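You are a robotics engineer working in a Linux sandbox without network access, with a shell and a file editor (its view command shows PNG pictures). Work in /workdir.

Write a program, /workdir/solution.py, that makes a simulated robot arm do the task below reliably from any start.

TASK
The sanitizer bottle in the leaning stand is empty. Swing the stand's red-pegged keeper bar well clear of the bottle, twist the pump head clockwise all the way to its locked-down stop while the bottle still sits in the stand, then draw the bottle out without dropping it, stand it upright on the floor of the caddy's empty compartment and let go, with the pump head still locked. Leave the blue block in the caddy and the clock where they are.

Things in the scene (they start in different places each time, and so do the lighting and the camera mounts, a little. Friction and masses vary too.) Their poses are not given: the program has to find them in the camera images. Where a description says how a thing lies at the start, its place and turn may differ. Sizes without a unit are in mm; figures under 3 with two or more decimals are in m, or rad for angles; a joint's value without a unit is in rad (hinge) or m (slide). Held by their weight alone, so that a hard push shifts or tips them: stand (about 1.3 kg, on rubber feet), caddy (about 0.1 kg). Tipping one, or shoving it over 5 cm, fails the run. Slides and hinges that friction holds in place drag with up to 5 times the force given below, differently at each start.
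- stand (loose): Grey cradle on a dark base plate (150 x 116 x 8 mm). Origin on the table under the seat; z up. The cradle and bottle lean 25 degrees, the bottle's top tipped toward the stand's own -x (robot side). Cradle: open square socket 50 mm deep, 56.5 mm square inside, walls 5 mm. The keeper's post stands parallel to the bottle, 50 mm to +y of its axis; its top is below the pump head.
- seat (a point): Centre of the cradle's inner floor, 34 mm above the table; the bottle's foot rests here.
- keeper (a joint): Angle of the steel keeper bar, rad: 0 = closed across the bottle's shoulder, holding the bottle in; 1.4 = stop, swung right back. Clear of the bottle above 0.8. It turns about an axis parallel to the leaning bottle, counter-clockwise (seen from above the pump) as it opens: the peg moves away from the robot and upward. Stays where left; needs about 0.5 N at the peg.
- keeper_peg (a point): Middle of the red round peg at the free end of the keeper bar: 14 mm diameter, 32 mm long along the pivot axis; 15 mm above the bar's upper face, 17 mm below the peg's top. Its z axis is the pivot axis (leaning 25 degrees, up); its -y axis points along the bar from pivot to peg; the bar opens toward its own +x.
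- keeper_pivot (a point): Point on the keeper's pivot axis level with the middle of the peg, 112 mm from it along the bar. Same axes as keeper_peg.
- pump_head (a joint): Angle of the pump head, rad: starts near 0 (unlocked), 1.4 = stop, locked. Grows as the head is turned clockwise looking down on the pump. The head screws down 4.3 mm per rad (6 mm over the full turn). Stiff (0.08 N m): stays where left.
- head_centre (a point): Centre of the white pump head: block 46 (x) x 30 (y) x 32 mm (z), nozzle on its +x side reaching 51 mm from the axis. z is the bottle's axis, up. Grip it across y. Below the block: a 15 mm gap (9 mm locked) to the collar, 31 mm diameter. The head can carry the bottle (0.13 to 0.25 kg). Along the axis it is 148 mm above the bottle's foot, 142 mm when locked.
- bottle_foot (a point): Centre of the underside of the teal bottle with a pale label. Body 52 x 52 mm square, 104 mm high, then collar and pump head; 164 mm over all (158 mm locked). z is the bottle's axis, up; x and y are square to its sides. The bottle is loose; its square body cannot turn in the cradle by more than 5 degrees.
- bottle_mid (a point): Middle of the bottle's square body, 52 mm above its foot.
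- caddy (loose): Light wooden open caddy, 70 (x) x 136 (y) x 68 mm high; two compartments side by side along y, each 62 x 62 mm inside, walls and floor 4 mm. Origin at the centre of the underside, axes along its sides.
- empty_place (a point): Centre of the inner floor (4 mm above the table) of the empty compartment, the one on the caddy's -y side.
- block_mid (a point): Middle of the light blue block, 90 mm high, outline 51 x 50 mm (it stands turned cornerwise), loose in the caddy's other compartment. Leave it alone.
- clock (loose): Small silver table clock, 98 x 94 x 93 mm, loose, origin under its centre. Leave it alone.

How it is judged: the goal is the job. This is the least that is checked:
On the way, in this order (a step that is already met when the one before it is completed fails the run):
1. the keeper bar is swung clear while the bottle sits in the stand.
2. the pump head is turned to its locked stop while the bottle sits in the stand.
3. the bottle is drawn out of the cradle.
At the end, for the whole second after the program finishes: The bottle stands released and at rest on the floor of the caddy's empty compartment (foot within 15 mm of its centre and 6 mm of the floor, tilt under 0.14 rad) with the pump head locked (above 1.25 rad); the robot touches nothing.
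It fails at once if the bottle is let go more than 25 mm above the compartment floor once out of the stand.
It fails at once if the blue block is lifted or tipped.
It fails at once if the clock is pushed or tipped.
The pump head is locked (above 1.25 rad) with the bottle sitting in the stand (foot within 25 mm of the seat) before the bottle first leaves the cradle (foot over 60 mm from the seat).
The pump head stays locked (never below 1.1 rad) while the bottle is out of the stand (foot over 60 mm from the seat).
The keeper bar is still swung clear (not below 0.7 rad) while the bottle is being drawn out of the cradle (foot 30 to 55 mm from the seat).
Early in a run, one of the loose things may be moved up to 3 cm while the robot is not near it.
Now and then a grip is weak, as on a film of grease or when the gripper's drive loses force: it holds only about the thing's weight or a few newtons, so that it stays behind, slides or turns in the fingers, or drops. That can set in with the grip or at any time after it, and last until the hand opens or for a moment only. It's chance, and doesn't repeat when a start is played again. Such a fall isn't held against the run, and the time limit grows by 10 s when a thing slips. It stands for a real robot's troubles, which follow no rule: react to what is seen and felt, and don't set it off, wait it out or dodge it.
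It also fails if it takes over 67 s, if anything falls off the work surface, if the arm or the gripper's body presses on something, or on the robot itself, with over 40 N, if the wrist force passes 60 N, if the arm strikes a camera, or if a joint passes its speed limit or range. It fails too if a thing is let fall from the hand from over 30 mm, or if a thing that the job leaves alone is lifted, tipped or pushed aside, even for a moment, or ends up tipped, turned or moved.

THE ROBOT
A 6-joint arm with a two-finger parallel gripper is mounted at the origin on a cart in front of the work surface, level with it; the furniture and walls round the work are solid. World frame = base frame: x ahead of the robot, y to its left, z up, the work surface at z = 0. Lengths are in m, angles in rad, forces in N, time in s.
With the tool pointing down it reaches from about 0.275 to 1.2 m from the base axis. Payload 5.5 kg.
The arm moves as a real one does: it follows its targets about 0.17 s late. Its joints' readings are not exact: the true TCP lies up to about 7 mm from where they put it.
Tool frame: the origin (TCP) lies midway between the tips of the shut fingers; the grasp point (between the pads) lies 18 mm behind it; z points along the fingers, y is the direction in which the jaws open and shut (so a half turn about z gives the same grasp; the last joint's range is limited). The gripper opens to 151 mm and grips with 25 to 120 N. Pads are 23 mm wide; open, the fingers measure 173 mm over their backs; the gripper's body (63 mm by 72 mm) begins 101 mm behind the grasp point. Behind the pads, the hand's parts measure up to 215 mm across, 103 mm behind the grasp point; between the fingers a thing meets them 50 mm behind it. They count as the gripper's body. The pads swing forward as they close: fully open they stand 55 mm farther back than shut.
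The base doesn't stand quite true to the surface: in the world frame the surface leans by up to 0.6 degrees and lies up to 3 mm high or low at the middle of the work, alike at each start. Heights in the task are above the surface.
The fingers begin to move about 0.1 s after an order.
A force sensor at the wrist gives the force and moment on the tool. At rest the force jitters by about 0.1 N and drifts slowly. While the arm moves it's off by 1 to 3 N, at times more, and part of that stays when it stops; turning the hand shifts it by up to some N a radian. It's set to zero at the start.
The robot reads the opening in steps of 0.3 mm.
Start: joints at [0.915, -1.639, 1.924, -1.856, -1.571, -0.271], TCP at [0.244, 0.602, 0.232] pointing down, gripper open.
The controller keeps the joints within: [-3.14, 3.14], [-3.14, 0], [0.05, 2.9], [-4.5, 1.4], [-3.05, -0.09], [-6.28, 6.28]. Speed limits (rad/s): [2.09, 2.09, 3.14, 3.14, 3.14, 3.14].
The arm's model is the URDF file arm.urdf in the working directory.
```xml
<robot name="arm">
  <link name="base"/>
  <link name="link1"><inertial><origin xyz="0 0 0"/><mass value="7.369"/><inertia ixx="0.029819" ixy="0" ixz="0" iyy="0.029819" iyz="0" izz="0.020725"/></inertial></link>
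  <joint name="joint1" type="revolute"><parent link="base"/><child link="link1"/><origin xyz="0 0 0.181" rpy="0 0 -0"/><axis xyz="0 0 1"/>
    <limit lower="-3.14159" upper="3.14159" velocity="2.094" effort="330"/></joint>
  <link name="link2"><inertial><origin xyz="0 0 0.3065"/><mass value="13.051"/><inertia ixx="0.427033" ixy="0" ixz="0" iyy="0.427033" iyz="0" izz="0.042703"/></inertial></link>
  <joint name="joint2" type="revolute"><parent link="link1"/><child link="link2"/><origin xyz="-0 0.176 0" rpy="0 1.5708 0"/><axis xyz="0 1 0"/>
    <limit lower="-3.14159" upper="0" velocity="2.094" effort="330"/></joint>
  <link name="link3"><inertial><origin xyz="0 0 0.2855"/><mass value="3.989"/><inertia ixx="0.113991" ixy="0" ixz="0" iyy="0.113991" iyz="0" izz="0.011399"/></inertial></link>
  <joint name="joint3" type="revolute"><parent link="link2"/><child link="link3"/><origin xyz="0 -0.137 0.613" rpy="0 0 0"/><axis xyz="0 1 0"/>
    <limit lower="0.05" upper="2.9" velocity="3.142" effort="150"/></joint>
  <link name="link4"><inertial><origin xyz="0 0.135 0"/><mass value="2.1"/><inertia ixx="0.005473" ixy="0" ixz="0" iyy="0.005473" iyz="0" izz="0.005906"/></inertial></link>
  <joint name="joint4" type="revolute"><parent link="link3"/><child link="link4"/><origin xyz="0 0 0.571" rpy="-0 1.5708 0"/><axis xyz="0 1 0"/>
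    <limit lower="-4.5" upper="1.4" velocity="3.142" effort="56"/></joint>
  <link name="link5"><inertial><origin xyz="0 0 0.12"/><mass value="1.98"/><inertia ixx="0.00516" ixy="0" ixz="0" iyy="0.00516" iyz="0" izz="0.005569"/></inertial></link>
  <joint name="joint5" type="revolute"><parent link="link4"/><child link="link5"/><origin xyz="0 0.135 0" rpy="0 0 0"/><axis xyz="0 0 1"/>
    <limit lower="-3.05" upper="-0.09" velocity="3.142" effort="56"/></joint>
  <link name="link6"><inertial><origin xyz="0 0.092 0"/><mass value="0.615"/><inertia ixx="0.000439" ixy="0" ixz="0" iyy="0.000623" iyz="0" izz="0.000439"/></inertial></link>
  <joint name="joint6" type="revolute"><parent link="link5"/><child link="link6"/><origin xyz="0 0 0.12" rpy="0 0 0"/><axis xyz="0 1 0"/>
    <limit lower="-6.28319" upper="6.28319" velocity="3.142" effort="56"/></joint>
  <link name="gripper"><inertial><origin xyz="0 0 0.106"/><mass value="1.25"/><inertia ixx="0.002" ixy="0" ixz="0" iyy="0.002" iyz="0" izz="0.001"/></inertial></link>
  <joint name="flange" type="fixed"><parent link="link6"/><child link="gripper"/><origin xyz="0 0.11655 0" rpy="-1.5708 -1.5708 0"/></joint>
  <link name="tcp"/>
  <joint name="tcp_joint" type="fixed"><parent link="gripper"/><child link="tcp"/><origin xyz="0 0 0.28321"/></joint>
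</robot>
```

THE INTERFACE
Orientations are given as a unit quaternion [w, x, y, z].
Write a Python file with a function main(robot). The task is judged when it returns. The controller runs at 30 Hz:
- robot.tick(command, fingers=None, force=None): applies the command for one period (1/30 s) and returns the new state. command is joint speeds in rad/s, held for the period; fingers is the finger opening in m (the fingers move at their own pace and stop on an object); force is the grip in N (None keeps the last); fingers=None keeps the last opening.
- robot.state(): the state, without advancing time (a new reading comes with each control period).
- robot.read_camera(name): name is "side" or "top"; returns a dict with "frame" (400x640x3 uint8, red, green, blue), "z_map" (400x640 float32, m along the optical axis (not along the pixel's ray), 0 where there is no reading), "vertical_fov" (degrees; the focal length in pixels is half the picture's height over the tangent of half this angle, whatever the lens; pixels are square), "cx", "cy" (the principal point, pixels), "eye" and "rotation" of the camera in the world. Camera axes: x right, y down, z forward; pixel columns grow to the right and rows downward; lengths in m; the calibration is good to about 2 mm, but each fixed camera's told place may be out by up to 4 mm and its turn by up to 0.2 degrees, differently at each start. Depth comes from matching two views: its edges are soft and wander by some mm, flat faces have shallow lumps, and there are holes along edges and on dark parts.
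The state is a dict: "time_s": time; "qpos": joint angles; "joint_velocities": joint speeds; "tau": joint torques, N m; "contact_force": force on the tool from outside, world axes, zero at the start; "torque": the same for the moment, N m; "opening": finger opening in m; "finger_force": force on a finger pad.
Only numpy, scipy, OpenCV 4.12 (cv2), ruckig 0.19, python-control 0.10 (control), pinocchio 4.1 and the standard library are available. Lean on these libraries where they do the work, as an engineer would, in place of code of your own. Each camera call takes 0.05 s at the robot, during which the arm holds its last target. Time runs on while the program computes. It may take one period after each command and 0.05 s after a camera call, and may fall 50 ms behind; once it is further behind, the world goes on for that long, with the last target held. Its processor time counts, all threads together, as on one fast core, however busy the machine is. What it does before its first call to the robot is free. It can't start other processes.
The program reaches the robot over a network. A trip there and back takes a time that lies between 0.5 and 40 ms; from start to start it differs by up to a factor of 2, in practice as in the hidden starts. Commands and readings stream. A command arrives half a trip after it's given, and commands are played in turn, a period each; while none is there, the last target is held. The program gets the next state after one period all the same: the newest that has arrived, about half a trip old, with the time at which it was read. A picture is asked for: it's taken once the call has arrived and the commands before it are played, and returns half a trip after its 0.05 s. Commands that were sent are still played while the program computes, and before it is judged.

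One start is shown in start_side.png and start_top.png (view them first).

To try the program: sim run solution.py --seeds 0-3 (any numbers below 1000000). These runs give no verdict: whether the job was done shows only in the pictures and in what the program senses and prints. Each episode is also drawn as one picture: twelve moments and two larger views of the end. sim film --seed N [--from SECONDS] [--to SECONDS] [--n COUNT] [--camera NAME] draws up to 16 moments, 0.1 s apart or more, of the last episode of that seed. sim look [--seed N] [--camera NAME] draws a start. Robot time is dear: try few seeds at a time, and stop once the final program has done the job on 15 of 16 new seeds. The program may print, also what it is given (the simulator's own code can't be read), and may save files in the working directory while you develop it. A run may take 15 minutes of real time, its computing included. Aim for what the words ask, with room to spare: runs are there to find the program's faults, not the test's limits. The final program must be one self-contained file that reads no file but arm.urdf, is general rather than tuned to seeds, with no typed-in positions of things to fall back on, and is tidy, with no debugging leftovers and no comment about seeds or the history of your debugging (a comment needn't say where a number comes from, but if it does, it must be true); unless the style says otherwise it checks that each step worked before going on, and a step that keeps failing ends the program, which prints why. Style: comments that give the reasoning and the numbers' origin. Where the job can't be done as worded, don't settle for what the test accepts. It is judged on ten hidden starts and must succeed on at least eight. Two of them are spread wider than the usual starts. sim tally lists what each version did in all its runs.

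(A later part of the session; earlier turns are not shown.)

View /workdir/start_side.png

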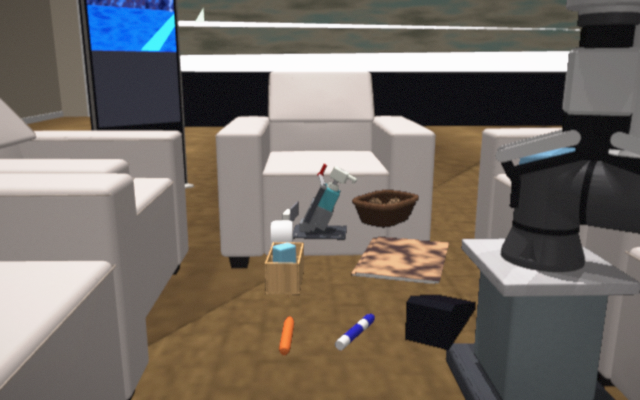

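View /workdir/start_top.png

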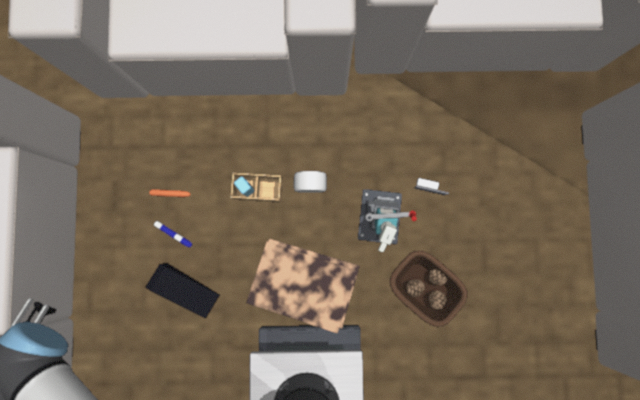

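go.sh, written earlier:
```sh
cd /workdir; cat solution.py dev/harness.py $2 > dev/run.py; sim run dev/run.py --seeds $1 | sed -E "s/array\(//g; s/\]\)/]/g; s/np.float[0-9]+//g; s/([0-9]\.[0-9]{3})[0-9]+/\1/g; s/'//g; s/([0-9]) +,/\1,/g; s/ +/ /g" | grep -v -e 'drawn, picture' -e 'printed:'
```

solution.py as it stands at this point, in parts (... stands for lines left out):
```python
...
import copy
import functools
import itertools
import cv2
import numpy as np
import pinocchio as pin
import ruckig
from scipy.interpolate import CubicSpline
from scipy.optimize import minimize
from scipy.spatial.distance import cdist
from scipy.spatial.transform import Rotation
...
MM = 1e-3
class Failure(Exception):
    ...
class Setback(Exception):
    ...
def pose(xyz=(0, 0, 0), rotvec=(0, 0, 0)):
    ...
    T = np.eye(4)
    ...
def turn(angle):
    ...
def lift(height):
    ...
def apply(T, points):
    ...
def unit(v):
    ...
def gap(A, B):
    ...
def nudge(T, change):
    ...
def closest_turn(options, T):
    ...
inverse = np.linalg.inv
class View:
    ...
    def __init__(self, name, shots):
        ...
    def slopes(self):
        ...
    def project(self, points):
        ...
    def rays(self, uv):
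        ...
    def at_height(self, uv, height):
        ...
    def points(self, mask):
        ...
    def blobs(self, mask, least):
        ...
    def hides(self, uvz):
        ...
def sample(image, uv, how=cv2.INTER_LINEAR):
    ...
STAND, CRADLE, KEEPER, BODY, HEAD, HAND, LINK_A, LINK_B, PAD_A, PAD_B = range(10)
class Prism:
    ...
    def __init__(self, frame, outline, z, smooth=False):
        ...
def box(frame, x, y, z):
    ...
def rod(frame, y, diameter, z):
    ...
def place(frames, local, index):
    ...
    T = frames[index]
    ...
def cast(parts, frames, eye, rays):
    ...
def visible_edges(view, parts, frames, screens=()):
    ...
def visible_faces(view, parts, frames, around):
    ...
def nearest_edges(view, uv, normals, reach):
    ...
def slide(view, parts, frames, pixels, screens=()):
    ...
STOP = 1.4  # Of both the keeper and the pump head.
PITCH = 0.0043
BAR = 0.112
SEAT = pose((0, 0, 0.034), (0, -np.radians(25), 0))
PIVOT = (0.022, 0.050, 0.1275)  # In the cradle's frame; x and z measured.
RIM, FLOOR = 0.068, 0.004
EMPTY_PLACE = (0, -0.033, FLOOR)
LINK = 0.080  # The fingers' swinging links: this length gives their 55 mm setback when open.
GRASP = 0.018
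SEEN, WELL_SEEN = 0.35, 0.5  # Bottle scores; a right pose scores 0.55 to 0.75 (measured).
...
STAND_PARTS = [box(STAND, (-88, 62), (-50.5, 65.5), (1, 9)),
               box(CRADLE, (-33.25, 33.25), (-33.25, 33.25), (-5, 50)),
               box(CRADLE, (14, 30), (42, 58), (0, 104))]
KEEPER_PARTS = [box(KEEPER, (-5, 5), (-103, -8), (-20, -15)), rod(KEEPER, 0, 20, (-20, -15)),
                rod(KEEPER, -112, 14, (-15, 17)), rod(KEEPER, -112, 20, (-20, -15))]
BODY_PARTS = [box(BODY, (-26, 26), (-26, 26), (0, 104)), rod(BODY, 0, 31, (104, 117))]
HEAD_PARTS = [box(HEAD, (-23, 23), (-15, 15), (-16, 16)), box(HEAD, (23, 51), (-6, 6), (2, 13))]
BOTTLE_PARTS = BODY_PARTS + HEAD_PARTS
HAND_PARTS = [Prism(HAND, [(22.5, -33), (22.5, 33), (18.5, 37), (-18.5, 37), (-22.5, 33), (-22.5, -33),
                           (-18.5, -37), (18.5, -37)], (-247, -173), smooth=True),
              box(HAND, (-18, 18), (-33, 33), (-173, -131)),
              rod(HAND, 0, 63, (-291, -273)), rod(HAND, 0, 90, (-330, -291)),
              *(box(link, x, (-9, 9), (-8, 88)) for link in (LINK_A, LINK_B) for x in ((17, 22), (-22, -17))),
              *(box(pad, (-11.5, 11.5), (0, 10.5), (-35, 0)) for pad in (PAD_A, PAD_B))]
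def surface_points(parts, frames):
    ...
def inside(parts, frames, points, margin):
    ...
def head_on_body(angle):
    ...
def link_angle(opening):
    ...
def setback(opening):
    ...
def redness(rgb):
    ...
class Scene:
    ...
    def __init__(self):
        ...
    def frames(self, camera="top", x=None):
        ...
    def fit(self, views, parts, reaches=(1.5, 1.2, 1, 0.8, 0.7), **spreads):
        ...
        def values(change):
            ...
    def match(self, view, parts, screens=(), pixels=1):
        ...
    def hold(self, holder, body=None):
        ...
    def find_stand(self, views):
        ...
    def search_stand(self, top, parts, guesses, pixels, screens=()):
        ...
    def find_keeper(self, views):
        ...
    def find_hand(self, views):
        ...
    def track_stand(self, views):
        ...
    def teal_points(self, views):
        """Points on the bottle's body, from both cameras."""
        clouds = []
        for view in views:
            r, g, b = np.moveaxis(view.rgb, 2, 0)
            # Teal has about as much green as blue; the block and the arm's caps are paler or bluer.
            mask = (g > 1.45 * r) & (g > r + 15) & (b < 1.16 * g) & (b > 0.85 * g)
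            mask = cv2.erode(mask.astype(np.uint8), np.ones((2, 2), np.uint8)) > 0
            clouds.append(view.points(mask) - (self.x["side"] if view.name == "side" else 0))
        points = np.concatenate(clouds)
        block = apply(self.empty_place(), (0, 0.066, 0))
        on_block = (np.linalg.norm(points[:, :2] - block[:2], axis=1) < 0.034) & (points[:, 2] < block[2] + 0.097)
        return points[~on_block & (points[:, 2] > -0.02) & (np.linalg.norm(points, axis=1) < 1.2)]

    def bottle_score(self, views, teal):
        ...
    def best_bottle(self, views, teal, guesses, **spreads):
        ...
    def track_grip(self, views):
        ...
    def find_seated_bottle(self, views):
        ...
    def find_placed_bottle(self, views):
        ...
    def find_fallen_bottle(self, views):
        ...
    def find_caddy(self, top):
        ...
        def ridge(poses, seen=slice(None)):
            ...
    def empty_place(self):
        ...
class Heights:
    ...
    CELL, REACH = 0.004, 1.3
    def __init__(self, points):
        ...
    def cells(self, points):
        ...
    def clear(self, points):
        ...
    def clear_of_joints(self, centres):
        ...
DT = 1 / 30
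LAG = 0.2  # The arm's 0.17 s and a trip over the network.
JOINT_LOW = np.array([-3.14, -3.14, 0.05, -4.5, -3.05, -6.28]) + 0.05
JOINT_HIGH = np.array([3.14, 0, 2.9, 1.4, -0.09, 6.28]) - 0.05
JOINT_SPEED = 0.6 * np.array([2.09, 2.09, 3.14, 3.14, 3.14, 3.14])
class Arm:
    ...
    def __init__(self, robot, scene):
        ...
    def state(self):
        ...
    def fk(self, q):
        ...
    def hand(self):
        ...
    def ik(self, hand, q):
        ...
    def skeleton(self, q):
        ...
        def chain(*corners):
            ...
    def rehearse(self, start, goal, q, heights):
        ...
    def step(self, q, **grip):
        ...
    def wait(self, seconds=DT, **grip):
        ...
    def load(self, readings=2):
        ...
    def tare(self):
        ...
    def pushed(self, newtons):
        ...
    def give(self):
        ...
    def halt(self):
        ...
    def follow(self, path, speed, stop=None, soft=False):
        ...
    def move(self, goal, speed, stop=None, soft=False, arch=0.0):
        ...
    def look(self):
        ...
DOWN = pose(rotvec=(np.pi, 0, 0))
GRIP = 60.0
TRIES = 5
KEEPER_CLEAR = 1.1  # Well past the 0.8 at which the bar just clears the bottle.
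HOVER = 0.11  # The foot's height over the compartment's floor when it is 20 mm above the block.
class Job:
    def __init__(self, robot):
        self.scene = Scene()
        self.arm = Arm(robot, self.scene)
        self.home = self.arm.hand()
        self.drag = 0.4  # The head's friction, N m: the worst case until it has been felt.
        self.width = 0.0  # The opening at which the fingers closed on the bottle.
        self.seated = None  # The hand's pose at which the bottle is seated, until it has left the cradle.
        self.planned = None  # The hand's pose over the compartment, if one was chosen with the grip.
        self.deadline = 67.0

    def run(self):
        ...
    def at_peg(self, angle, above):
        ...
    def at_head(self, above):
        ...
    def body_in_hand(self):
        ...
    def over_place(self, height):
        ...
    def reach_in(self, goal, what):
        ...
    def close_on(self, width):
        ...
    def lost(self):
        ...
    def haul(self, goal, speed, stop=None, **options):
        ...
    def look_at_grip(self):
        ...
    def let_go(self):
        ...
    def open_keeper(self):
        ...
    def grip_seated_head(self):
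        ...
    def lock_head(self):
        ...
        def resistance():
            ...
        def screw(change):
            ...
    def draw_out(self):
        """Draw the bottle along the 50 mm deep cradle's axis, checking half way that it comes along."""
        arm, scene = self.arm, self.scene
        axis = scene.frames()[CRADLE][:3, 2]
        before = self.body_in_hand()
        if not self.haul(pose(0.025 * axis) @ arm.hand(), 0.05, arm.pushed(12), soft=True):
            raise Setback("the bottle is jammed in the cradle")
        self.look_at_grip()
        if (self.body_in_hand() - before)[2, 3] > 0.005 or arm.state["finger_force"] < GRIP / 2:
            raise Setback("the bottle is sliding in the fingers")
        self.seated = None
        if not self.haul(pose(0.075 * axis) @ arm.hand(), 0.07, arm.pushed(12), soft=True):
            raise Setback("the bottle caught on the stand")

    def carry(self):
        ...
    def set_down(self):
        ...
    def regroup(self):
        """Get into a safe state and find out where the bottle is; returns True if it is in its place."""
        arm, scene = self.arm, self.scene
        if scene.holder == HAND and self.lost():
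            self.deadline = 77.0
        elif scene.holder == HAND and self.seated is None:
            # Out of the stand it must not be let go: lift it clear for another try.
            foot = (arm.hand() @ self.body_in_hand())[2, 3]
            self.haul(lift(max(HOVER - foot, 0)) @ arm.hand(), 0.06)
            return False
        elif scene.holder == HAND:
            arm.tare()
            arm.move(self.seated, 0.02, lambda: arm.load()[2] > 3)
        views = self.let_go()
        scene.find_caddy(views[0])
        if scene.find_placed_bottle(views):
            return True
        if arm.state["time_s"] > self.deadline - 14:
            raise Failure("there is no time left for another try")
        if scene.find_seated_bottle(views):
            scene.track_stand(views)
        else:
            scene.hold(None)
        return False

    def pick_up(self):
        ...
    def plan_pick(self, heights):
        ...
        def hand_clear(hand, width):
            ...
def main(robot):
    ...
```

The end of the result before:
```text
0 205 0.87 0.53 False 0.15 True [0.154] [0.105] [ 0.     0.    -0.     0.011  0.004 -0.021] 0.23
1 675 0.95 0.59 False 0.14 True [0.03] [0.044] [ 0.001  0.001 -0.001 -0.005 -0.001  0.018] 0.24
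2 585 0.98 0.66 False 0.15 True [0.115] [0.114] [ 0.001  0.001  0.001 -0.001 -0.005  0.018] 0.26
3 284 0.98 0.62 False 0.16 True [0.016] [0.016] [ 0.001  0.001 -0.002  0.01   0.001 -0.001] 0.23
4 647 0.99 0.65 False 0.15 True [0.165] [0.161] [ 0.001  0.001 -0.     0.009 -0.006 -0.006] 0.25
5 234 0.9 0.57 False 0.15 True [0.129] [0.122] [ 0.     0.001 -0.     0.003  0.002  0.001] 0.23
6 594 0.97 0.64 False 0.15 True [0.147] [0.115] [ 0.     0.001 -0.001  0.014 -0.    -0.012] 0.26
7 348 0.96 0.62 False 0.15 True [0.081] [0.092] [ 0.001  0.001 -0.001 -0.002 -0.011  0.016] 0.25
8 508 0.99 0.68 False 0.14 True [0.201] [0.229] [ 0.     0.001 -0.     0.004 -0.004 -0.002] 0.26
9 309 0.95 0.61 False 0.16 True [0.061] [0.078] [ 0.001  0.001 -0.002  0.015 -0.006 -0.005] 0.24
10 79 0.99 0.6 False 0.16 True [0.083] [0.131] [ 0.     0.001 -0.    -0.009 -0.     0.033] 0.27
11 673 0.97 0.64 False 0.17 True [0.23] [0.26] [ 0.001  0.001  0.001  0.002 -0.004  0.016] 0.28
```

```bash
cd /workdir; python - <<'E'
s=open('solution.py').read()
s=s.replace("(g > 1.45 * r)","(g > 1.3 * r)")
s=s.replace('''        if scene.find_placed_bottle(views):
            return True
        if arm.state["time_s"] > self.deadline - 14:
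            raise Failure("there is no time left for another try")
        if scene.find_seated_bottle(views):
            scene.track_stand(views)
        else:
            scene.hold(None)
        return False
''','''        if self.drawn and scene.find_placed_bottle(views):
            return True
        if arm.state["time_s"] > self.deadline - 14:  # The least that drawing and placing take.
            raise Failure("there is no time left for another try")
        if self.drawn and not scene.find_seated_bottle(views):
            scene.hold(None)
            return False
        scene.hold(CRADLE, scene.frames()[CRADLE])
        scene.track_stand(views)
        if not scene.find_seated_bottle(views):
            raise Setback("the bottle in the stand cannot be made out")
        return False
''')
s=s.replace("        self.deadline = 67.0\n","        self.drawn = False  # Whether the bottle may have left the cradle.\n        self.deadline = 67.0\n")
s=s.replace("        self.seated = None\n        if not self.haul(pose(0.075","        self.seated, self.drawn = None, True\n        if not self.haul(pose(0.075")
open('solution.py','w').write(s)
E
bash dev/go.sh 4-9
```

```text
seed 4: ran (33.66 s, 4.51 s of it while the program computed)
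 peaks (forces smoothed over 0.04 s; joint_speed as a share of its limit): {wrist_N: 9.83, joint_speed: 0.44}
 0.8 find_stand [ 0.624 0.175 -0.005 -0.216] [0.128] [0.163]
 17.0 lock_head drag 0.10 keeper [1.293] [ 0.625 0.176 -0.006 -0.209] [-0. 0.001 0.001 0.013 -0.006 -0.013]
 18.7 best_bottle 0.26 [-0.418 0.057 0.907 0.613 0.181 0.049] [1.4]
 18.8 track_grip 0.26 [ 4.078 -1.217 126.939]
 18.8 Setback: the bottle in the hand cannot be made out
 23.2 best_bottle 0.17 [-0.423 0.082 0.903 0.624 0.178 0.028] [1.433]
 23.2 Setback: the bottle in the stand cannot be made out
 26.1 best_bottle 0.16 [-0.42 0.092 0.903 0.625 0.177 0.027] [1.427]
 26.1 Setback: the bottle in the stand cannot be made out
 29.0 best_bottle 0.13 [-0.42 0.089 0.903 0.624 0.178 0.027] [1.419]
 29.0 Setback: the bottle in the stand cannot be made out
 31.9 best_bottle 0.24 [-0.419 0.093 0.903 0.624 0.177 0.027] [1.41]
 31.9 Setback: the bottle in the stand cannot be made out
 31.9 Gave up: 5 tries have not done the job
 32.4 saved 6_453889
seed 5: ran (36.98 s, 2.78 s of it while the program computed)
 peaks (forces smoothed over 0.04 s; joint_speed as a share of its limit): {wrist_N: 7.27, joint_speed: 0.53}
 0.8 find_stand [ 0.553 -0.147 -0.002 0.31 ] [0.008] [0.134]
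 18.7 lock_head drag 0.10 keeper [1.344] [ 0.553 -0.146 -0.003 0.302] [ 0.001 -0. 0. 0.01 -0.015 -0.004]
 20.4 best_bottle 0.37 [-0.397 -0.137 0.907 0.541 -0.148 0.056] [1.4]
 20.5 track_grip 0.37 [ 5.047 0.021 124.518]
 25.6 best_bottle 0.4 [-0.377 -0.043 0.925 0.574 0.163 0.204] [1.4]
 25.6 track_grip 0.39 [ 5.598 -4.225 124.126]
 27.7 track_grip 0.61 [ 4.527 -4.127 123.451]
 32.6 set_down [-0.097 -0.039 1.09 ] [ 0.649 0.191 -0.002 -0.321]
 35.2 best_bottle 0.44 [ 0.027 -0.02 0.999 0.636 0.163 -0. ] [1.416]
 35.2 find_placed_bottle True [-2.969 3.305 -1.981]
 35.2 Done: the bottle stands in the caddy with its head locked.
 35.7 saved 8_427876
seed 6: ran (35.03 s, 1.98 s of it while the program computed)
 peaks (forces smoothed over 0.04 s; joint_speed as a share of its limit): {wrist_N: 11.12, joint_speed: 0.49}
 0.8 find_stand [ 0.624 0.119 0.004 -0.207] [0.096] [0.151]
 17.2 lock_head drag 0.10 keeper [1.307] [ 0.624 0.119 0.004 -0.209] [ 0.001 -0.001 0.001 0.005 -0.009 -0.024]
 18.6 track_grip 0.59 [ 2.889 -0.868 126.039]
 23.4 track_grip 0.62 [ 3.403 0.022 124.813]
 25.4 track_grip 0.7 [ 4.706 -0.181 124.816]
 30.6 set_down [-0.128 0.098 -1.954] [ 0.597 -0.215 0.007 -0.115]
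 33.3 best_bottle 0.53 [ 0.026 0.015 1. 0.591 -0.25 0.01 ] [1.408]
 33.3 find_placed_bottle True [-2.565 -1.416 -0.945]
 33.3 Done: the bottle stands in the caddy with its head locked.
 33.7 saved 6_436536
seed 7: ran (43.15 s, 5.15 s of it while the program computed)
 peaks (forces smoothed over 0.04 s; joint_speed as a share of its limit): {wrist_N: 7.02, joint_speed: 0.53}
 0.8 find_stand [ 0.594 -0.067 -0.002 0.116] [0.193] [0.068]
 17.9 lock_head drag 0.10 keeper [1.319] [ 0.594 -0.067 -0.004 0.121] [ 0.001 0.001 0.002 0.005 -0.012 -0.015]
 19.7 best_bottle 0.17 [-0.414 -0.063 0.908 0.582 -0.065 0.052] [1.4]
 19.7 track_grip 0.17 [ 3.511 -1.403 126.601]
 19.7 Setback: the bottle in the hand cannot be made out
 24.1 best_bottle 0.12 [-0.429 -0.052 0.902 0.592 -0.065 0.029] [1.447]
 24.1 Setback: the bottle in the stand cannot be made out
 26.9 best_bottle 0.11 [-0.426 -0.046 0.904 0.593 -0.065 0.028] [1.388]
 26.9 Setback: the bottle in the stand cannot be made out
 29.7 best_bottle 0.15 [-0.419 -0.041 0.907 0.592 -0.065 0.029] [1.411]
 29.7 Setback: the bottle in the stand cannot be made out
 32.5 best_bottle 0.36 [-0.422 -0.039 0.906 0.592 -0.066 0.029] [1.409]
 39.4 lock_head drag 0.10 keeper [1.316] [ 0.594 -0.066 -0.004 0.125] [-0.001 0.003 -0.001 0.005 0.002 -0.046]
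 41.1 best_bottle 0.17 [-0.395 -0.071 0.916 0.578 -0.063 0.055] [1.4]
 41.2 track_grip 0.17 [ 4.157 -1.264 121.169]
 41.2 Setback: the bottle in the hand cannot be made out
 41.2 Gave up: 5 tries have not done the job
 41.9 saved 9_453923
seed 8: ran (33.5 s, 4.22 s of it while the program computed)
 peaks (forces smoothed over 0.04 s; joint_speed as a share of its limit): {wrist_N: 10.94, joint_speed: 0.49}
 0.7 find_stand [ 0.642 0.079 -0.001 -0.236] [0.133] [0.198]
 17.0 lock_head drag 0.09 keeper [1.287] [ 0.642 0.08 -0.001 -0.23 ] [ 0. -0. 0.001 0.004 -0.005 -0.022]
 18.8 best_bottle 0.1 [-0.401 0.033 0.916 0.629 0.088 0.054] [1.4]
 18.9 track_grip 0.1 [ 7.005 -3.244 126.316]
 18.9 Setback: the bottle in the hand cannot be made out
 23.2 best_bottle 0.07 [-0.415 0.087 0.906 0.641 0.082 0.033] [1.4]
 23.2 Setback: the bottle in the stand cannot be made out
 26.0 best_bottle 0.08 [-0.419 0.091 0.903 0.641 0.083 0.033] [1.41]
 26.0 Setback: the bottle in the stand cannot be made out
 28.9 best_bottle 0.08 [-0.415 0.086 0.906 0.641 0.083 0.033] [1.41]
 28.9 Setback: the bottle in the stand cannot be made out
 31.8 best_bottle 0.09 [-0.418 0.092 0.904 0.641 0.082 0.033] [1.4]
 31.8 Setback: the bottle in the stand cannot be made out
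 31.8 Gave up: 5 tries have not done the job
 32.2 saved 10_426724
seed 9: ran (43.32 s, 4.99 s of it while the program computed)
 peaks (forces smoothed over 0.04 s; joint_speed as a share of its limit): {wrist_N: 10.47, joint_speed: 0.53}
 0.8 find_stand [ 0.571 -0.103 -0. 0.019] [0.15] [0.059]
 17.9 lock_head drag 0.09 keeper [1.305] [ 0.571 -0.102 -0.001 0.019] [ 0.001 -0.001 0.001 -0.009 -0.011 0.001]
 19.7 best_bottle 0.17 [-0.415 -0.062 0.908 0.559 -0.094 0.057] [1.4]
 19.8 track_grip 0.17 [ 9.629 1.087 124.813]
 19.8 Setback: the bottle in the hand cannot be made out
 24.1 best_bottle 0.12 [-0.436 -0.011 0.9 0.57 -0.1 0.03 ] [1.401]
 24.1 Setback: the bottle in the stand cannot be made out
 26.9 best_bottle 0.1 [-0.423 -0.01 0.906 0.57 -0.101 0.031] [1.362]
 26.9 Setback: the bottle in the stand cannot be made out
 29.7 best_bottle 0.11 [-0.42 0.003 0.908 0.569 -0.101 0.032] [1.401]
 29.7 Setback: the bottle in the stand cannot be made out
 32.5 best_bottle 0.35 [-0.417 0.003 0.909 0.569 -0.101 0.031] [1.391]
 39.6 lock_head drag 0.09 keeper [1.302] [ 0.571 -0.102 -0.002 0.023] [-0.002 0.002 -0.001 -0.001 0.005 -0.007]
 41.3 best_bottle 0.2 [-0.416 0.011 0.909 0.556 -0.096 0.059] [1.4]
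 41.4 track_grip 0.2 [ 3.531 1.072 118.323]
 41.4 Setback: the bottle in the hand cannot be made out
 41.4 Gave up: 5 tries have not done the job
 42.0 saved 11_424184
6 run
```

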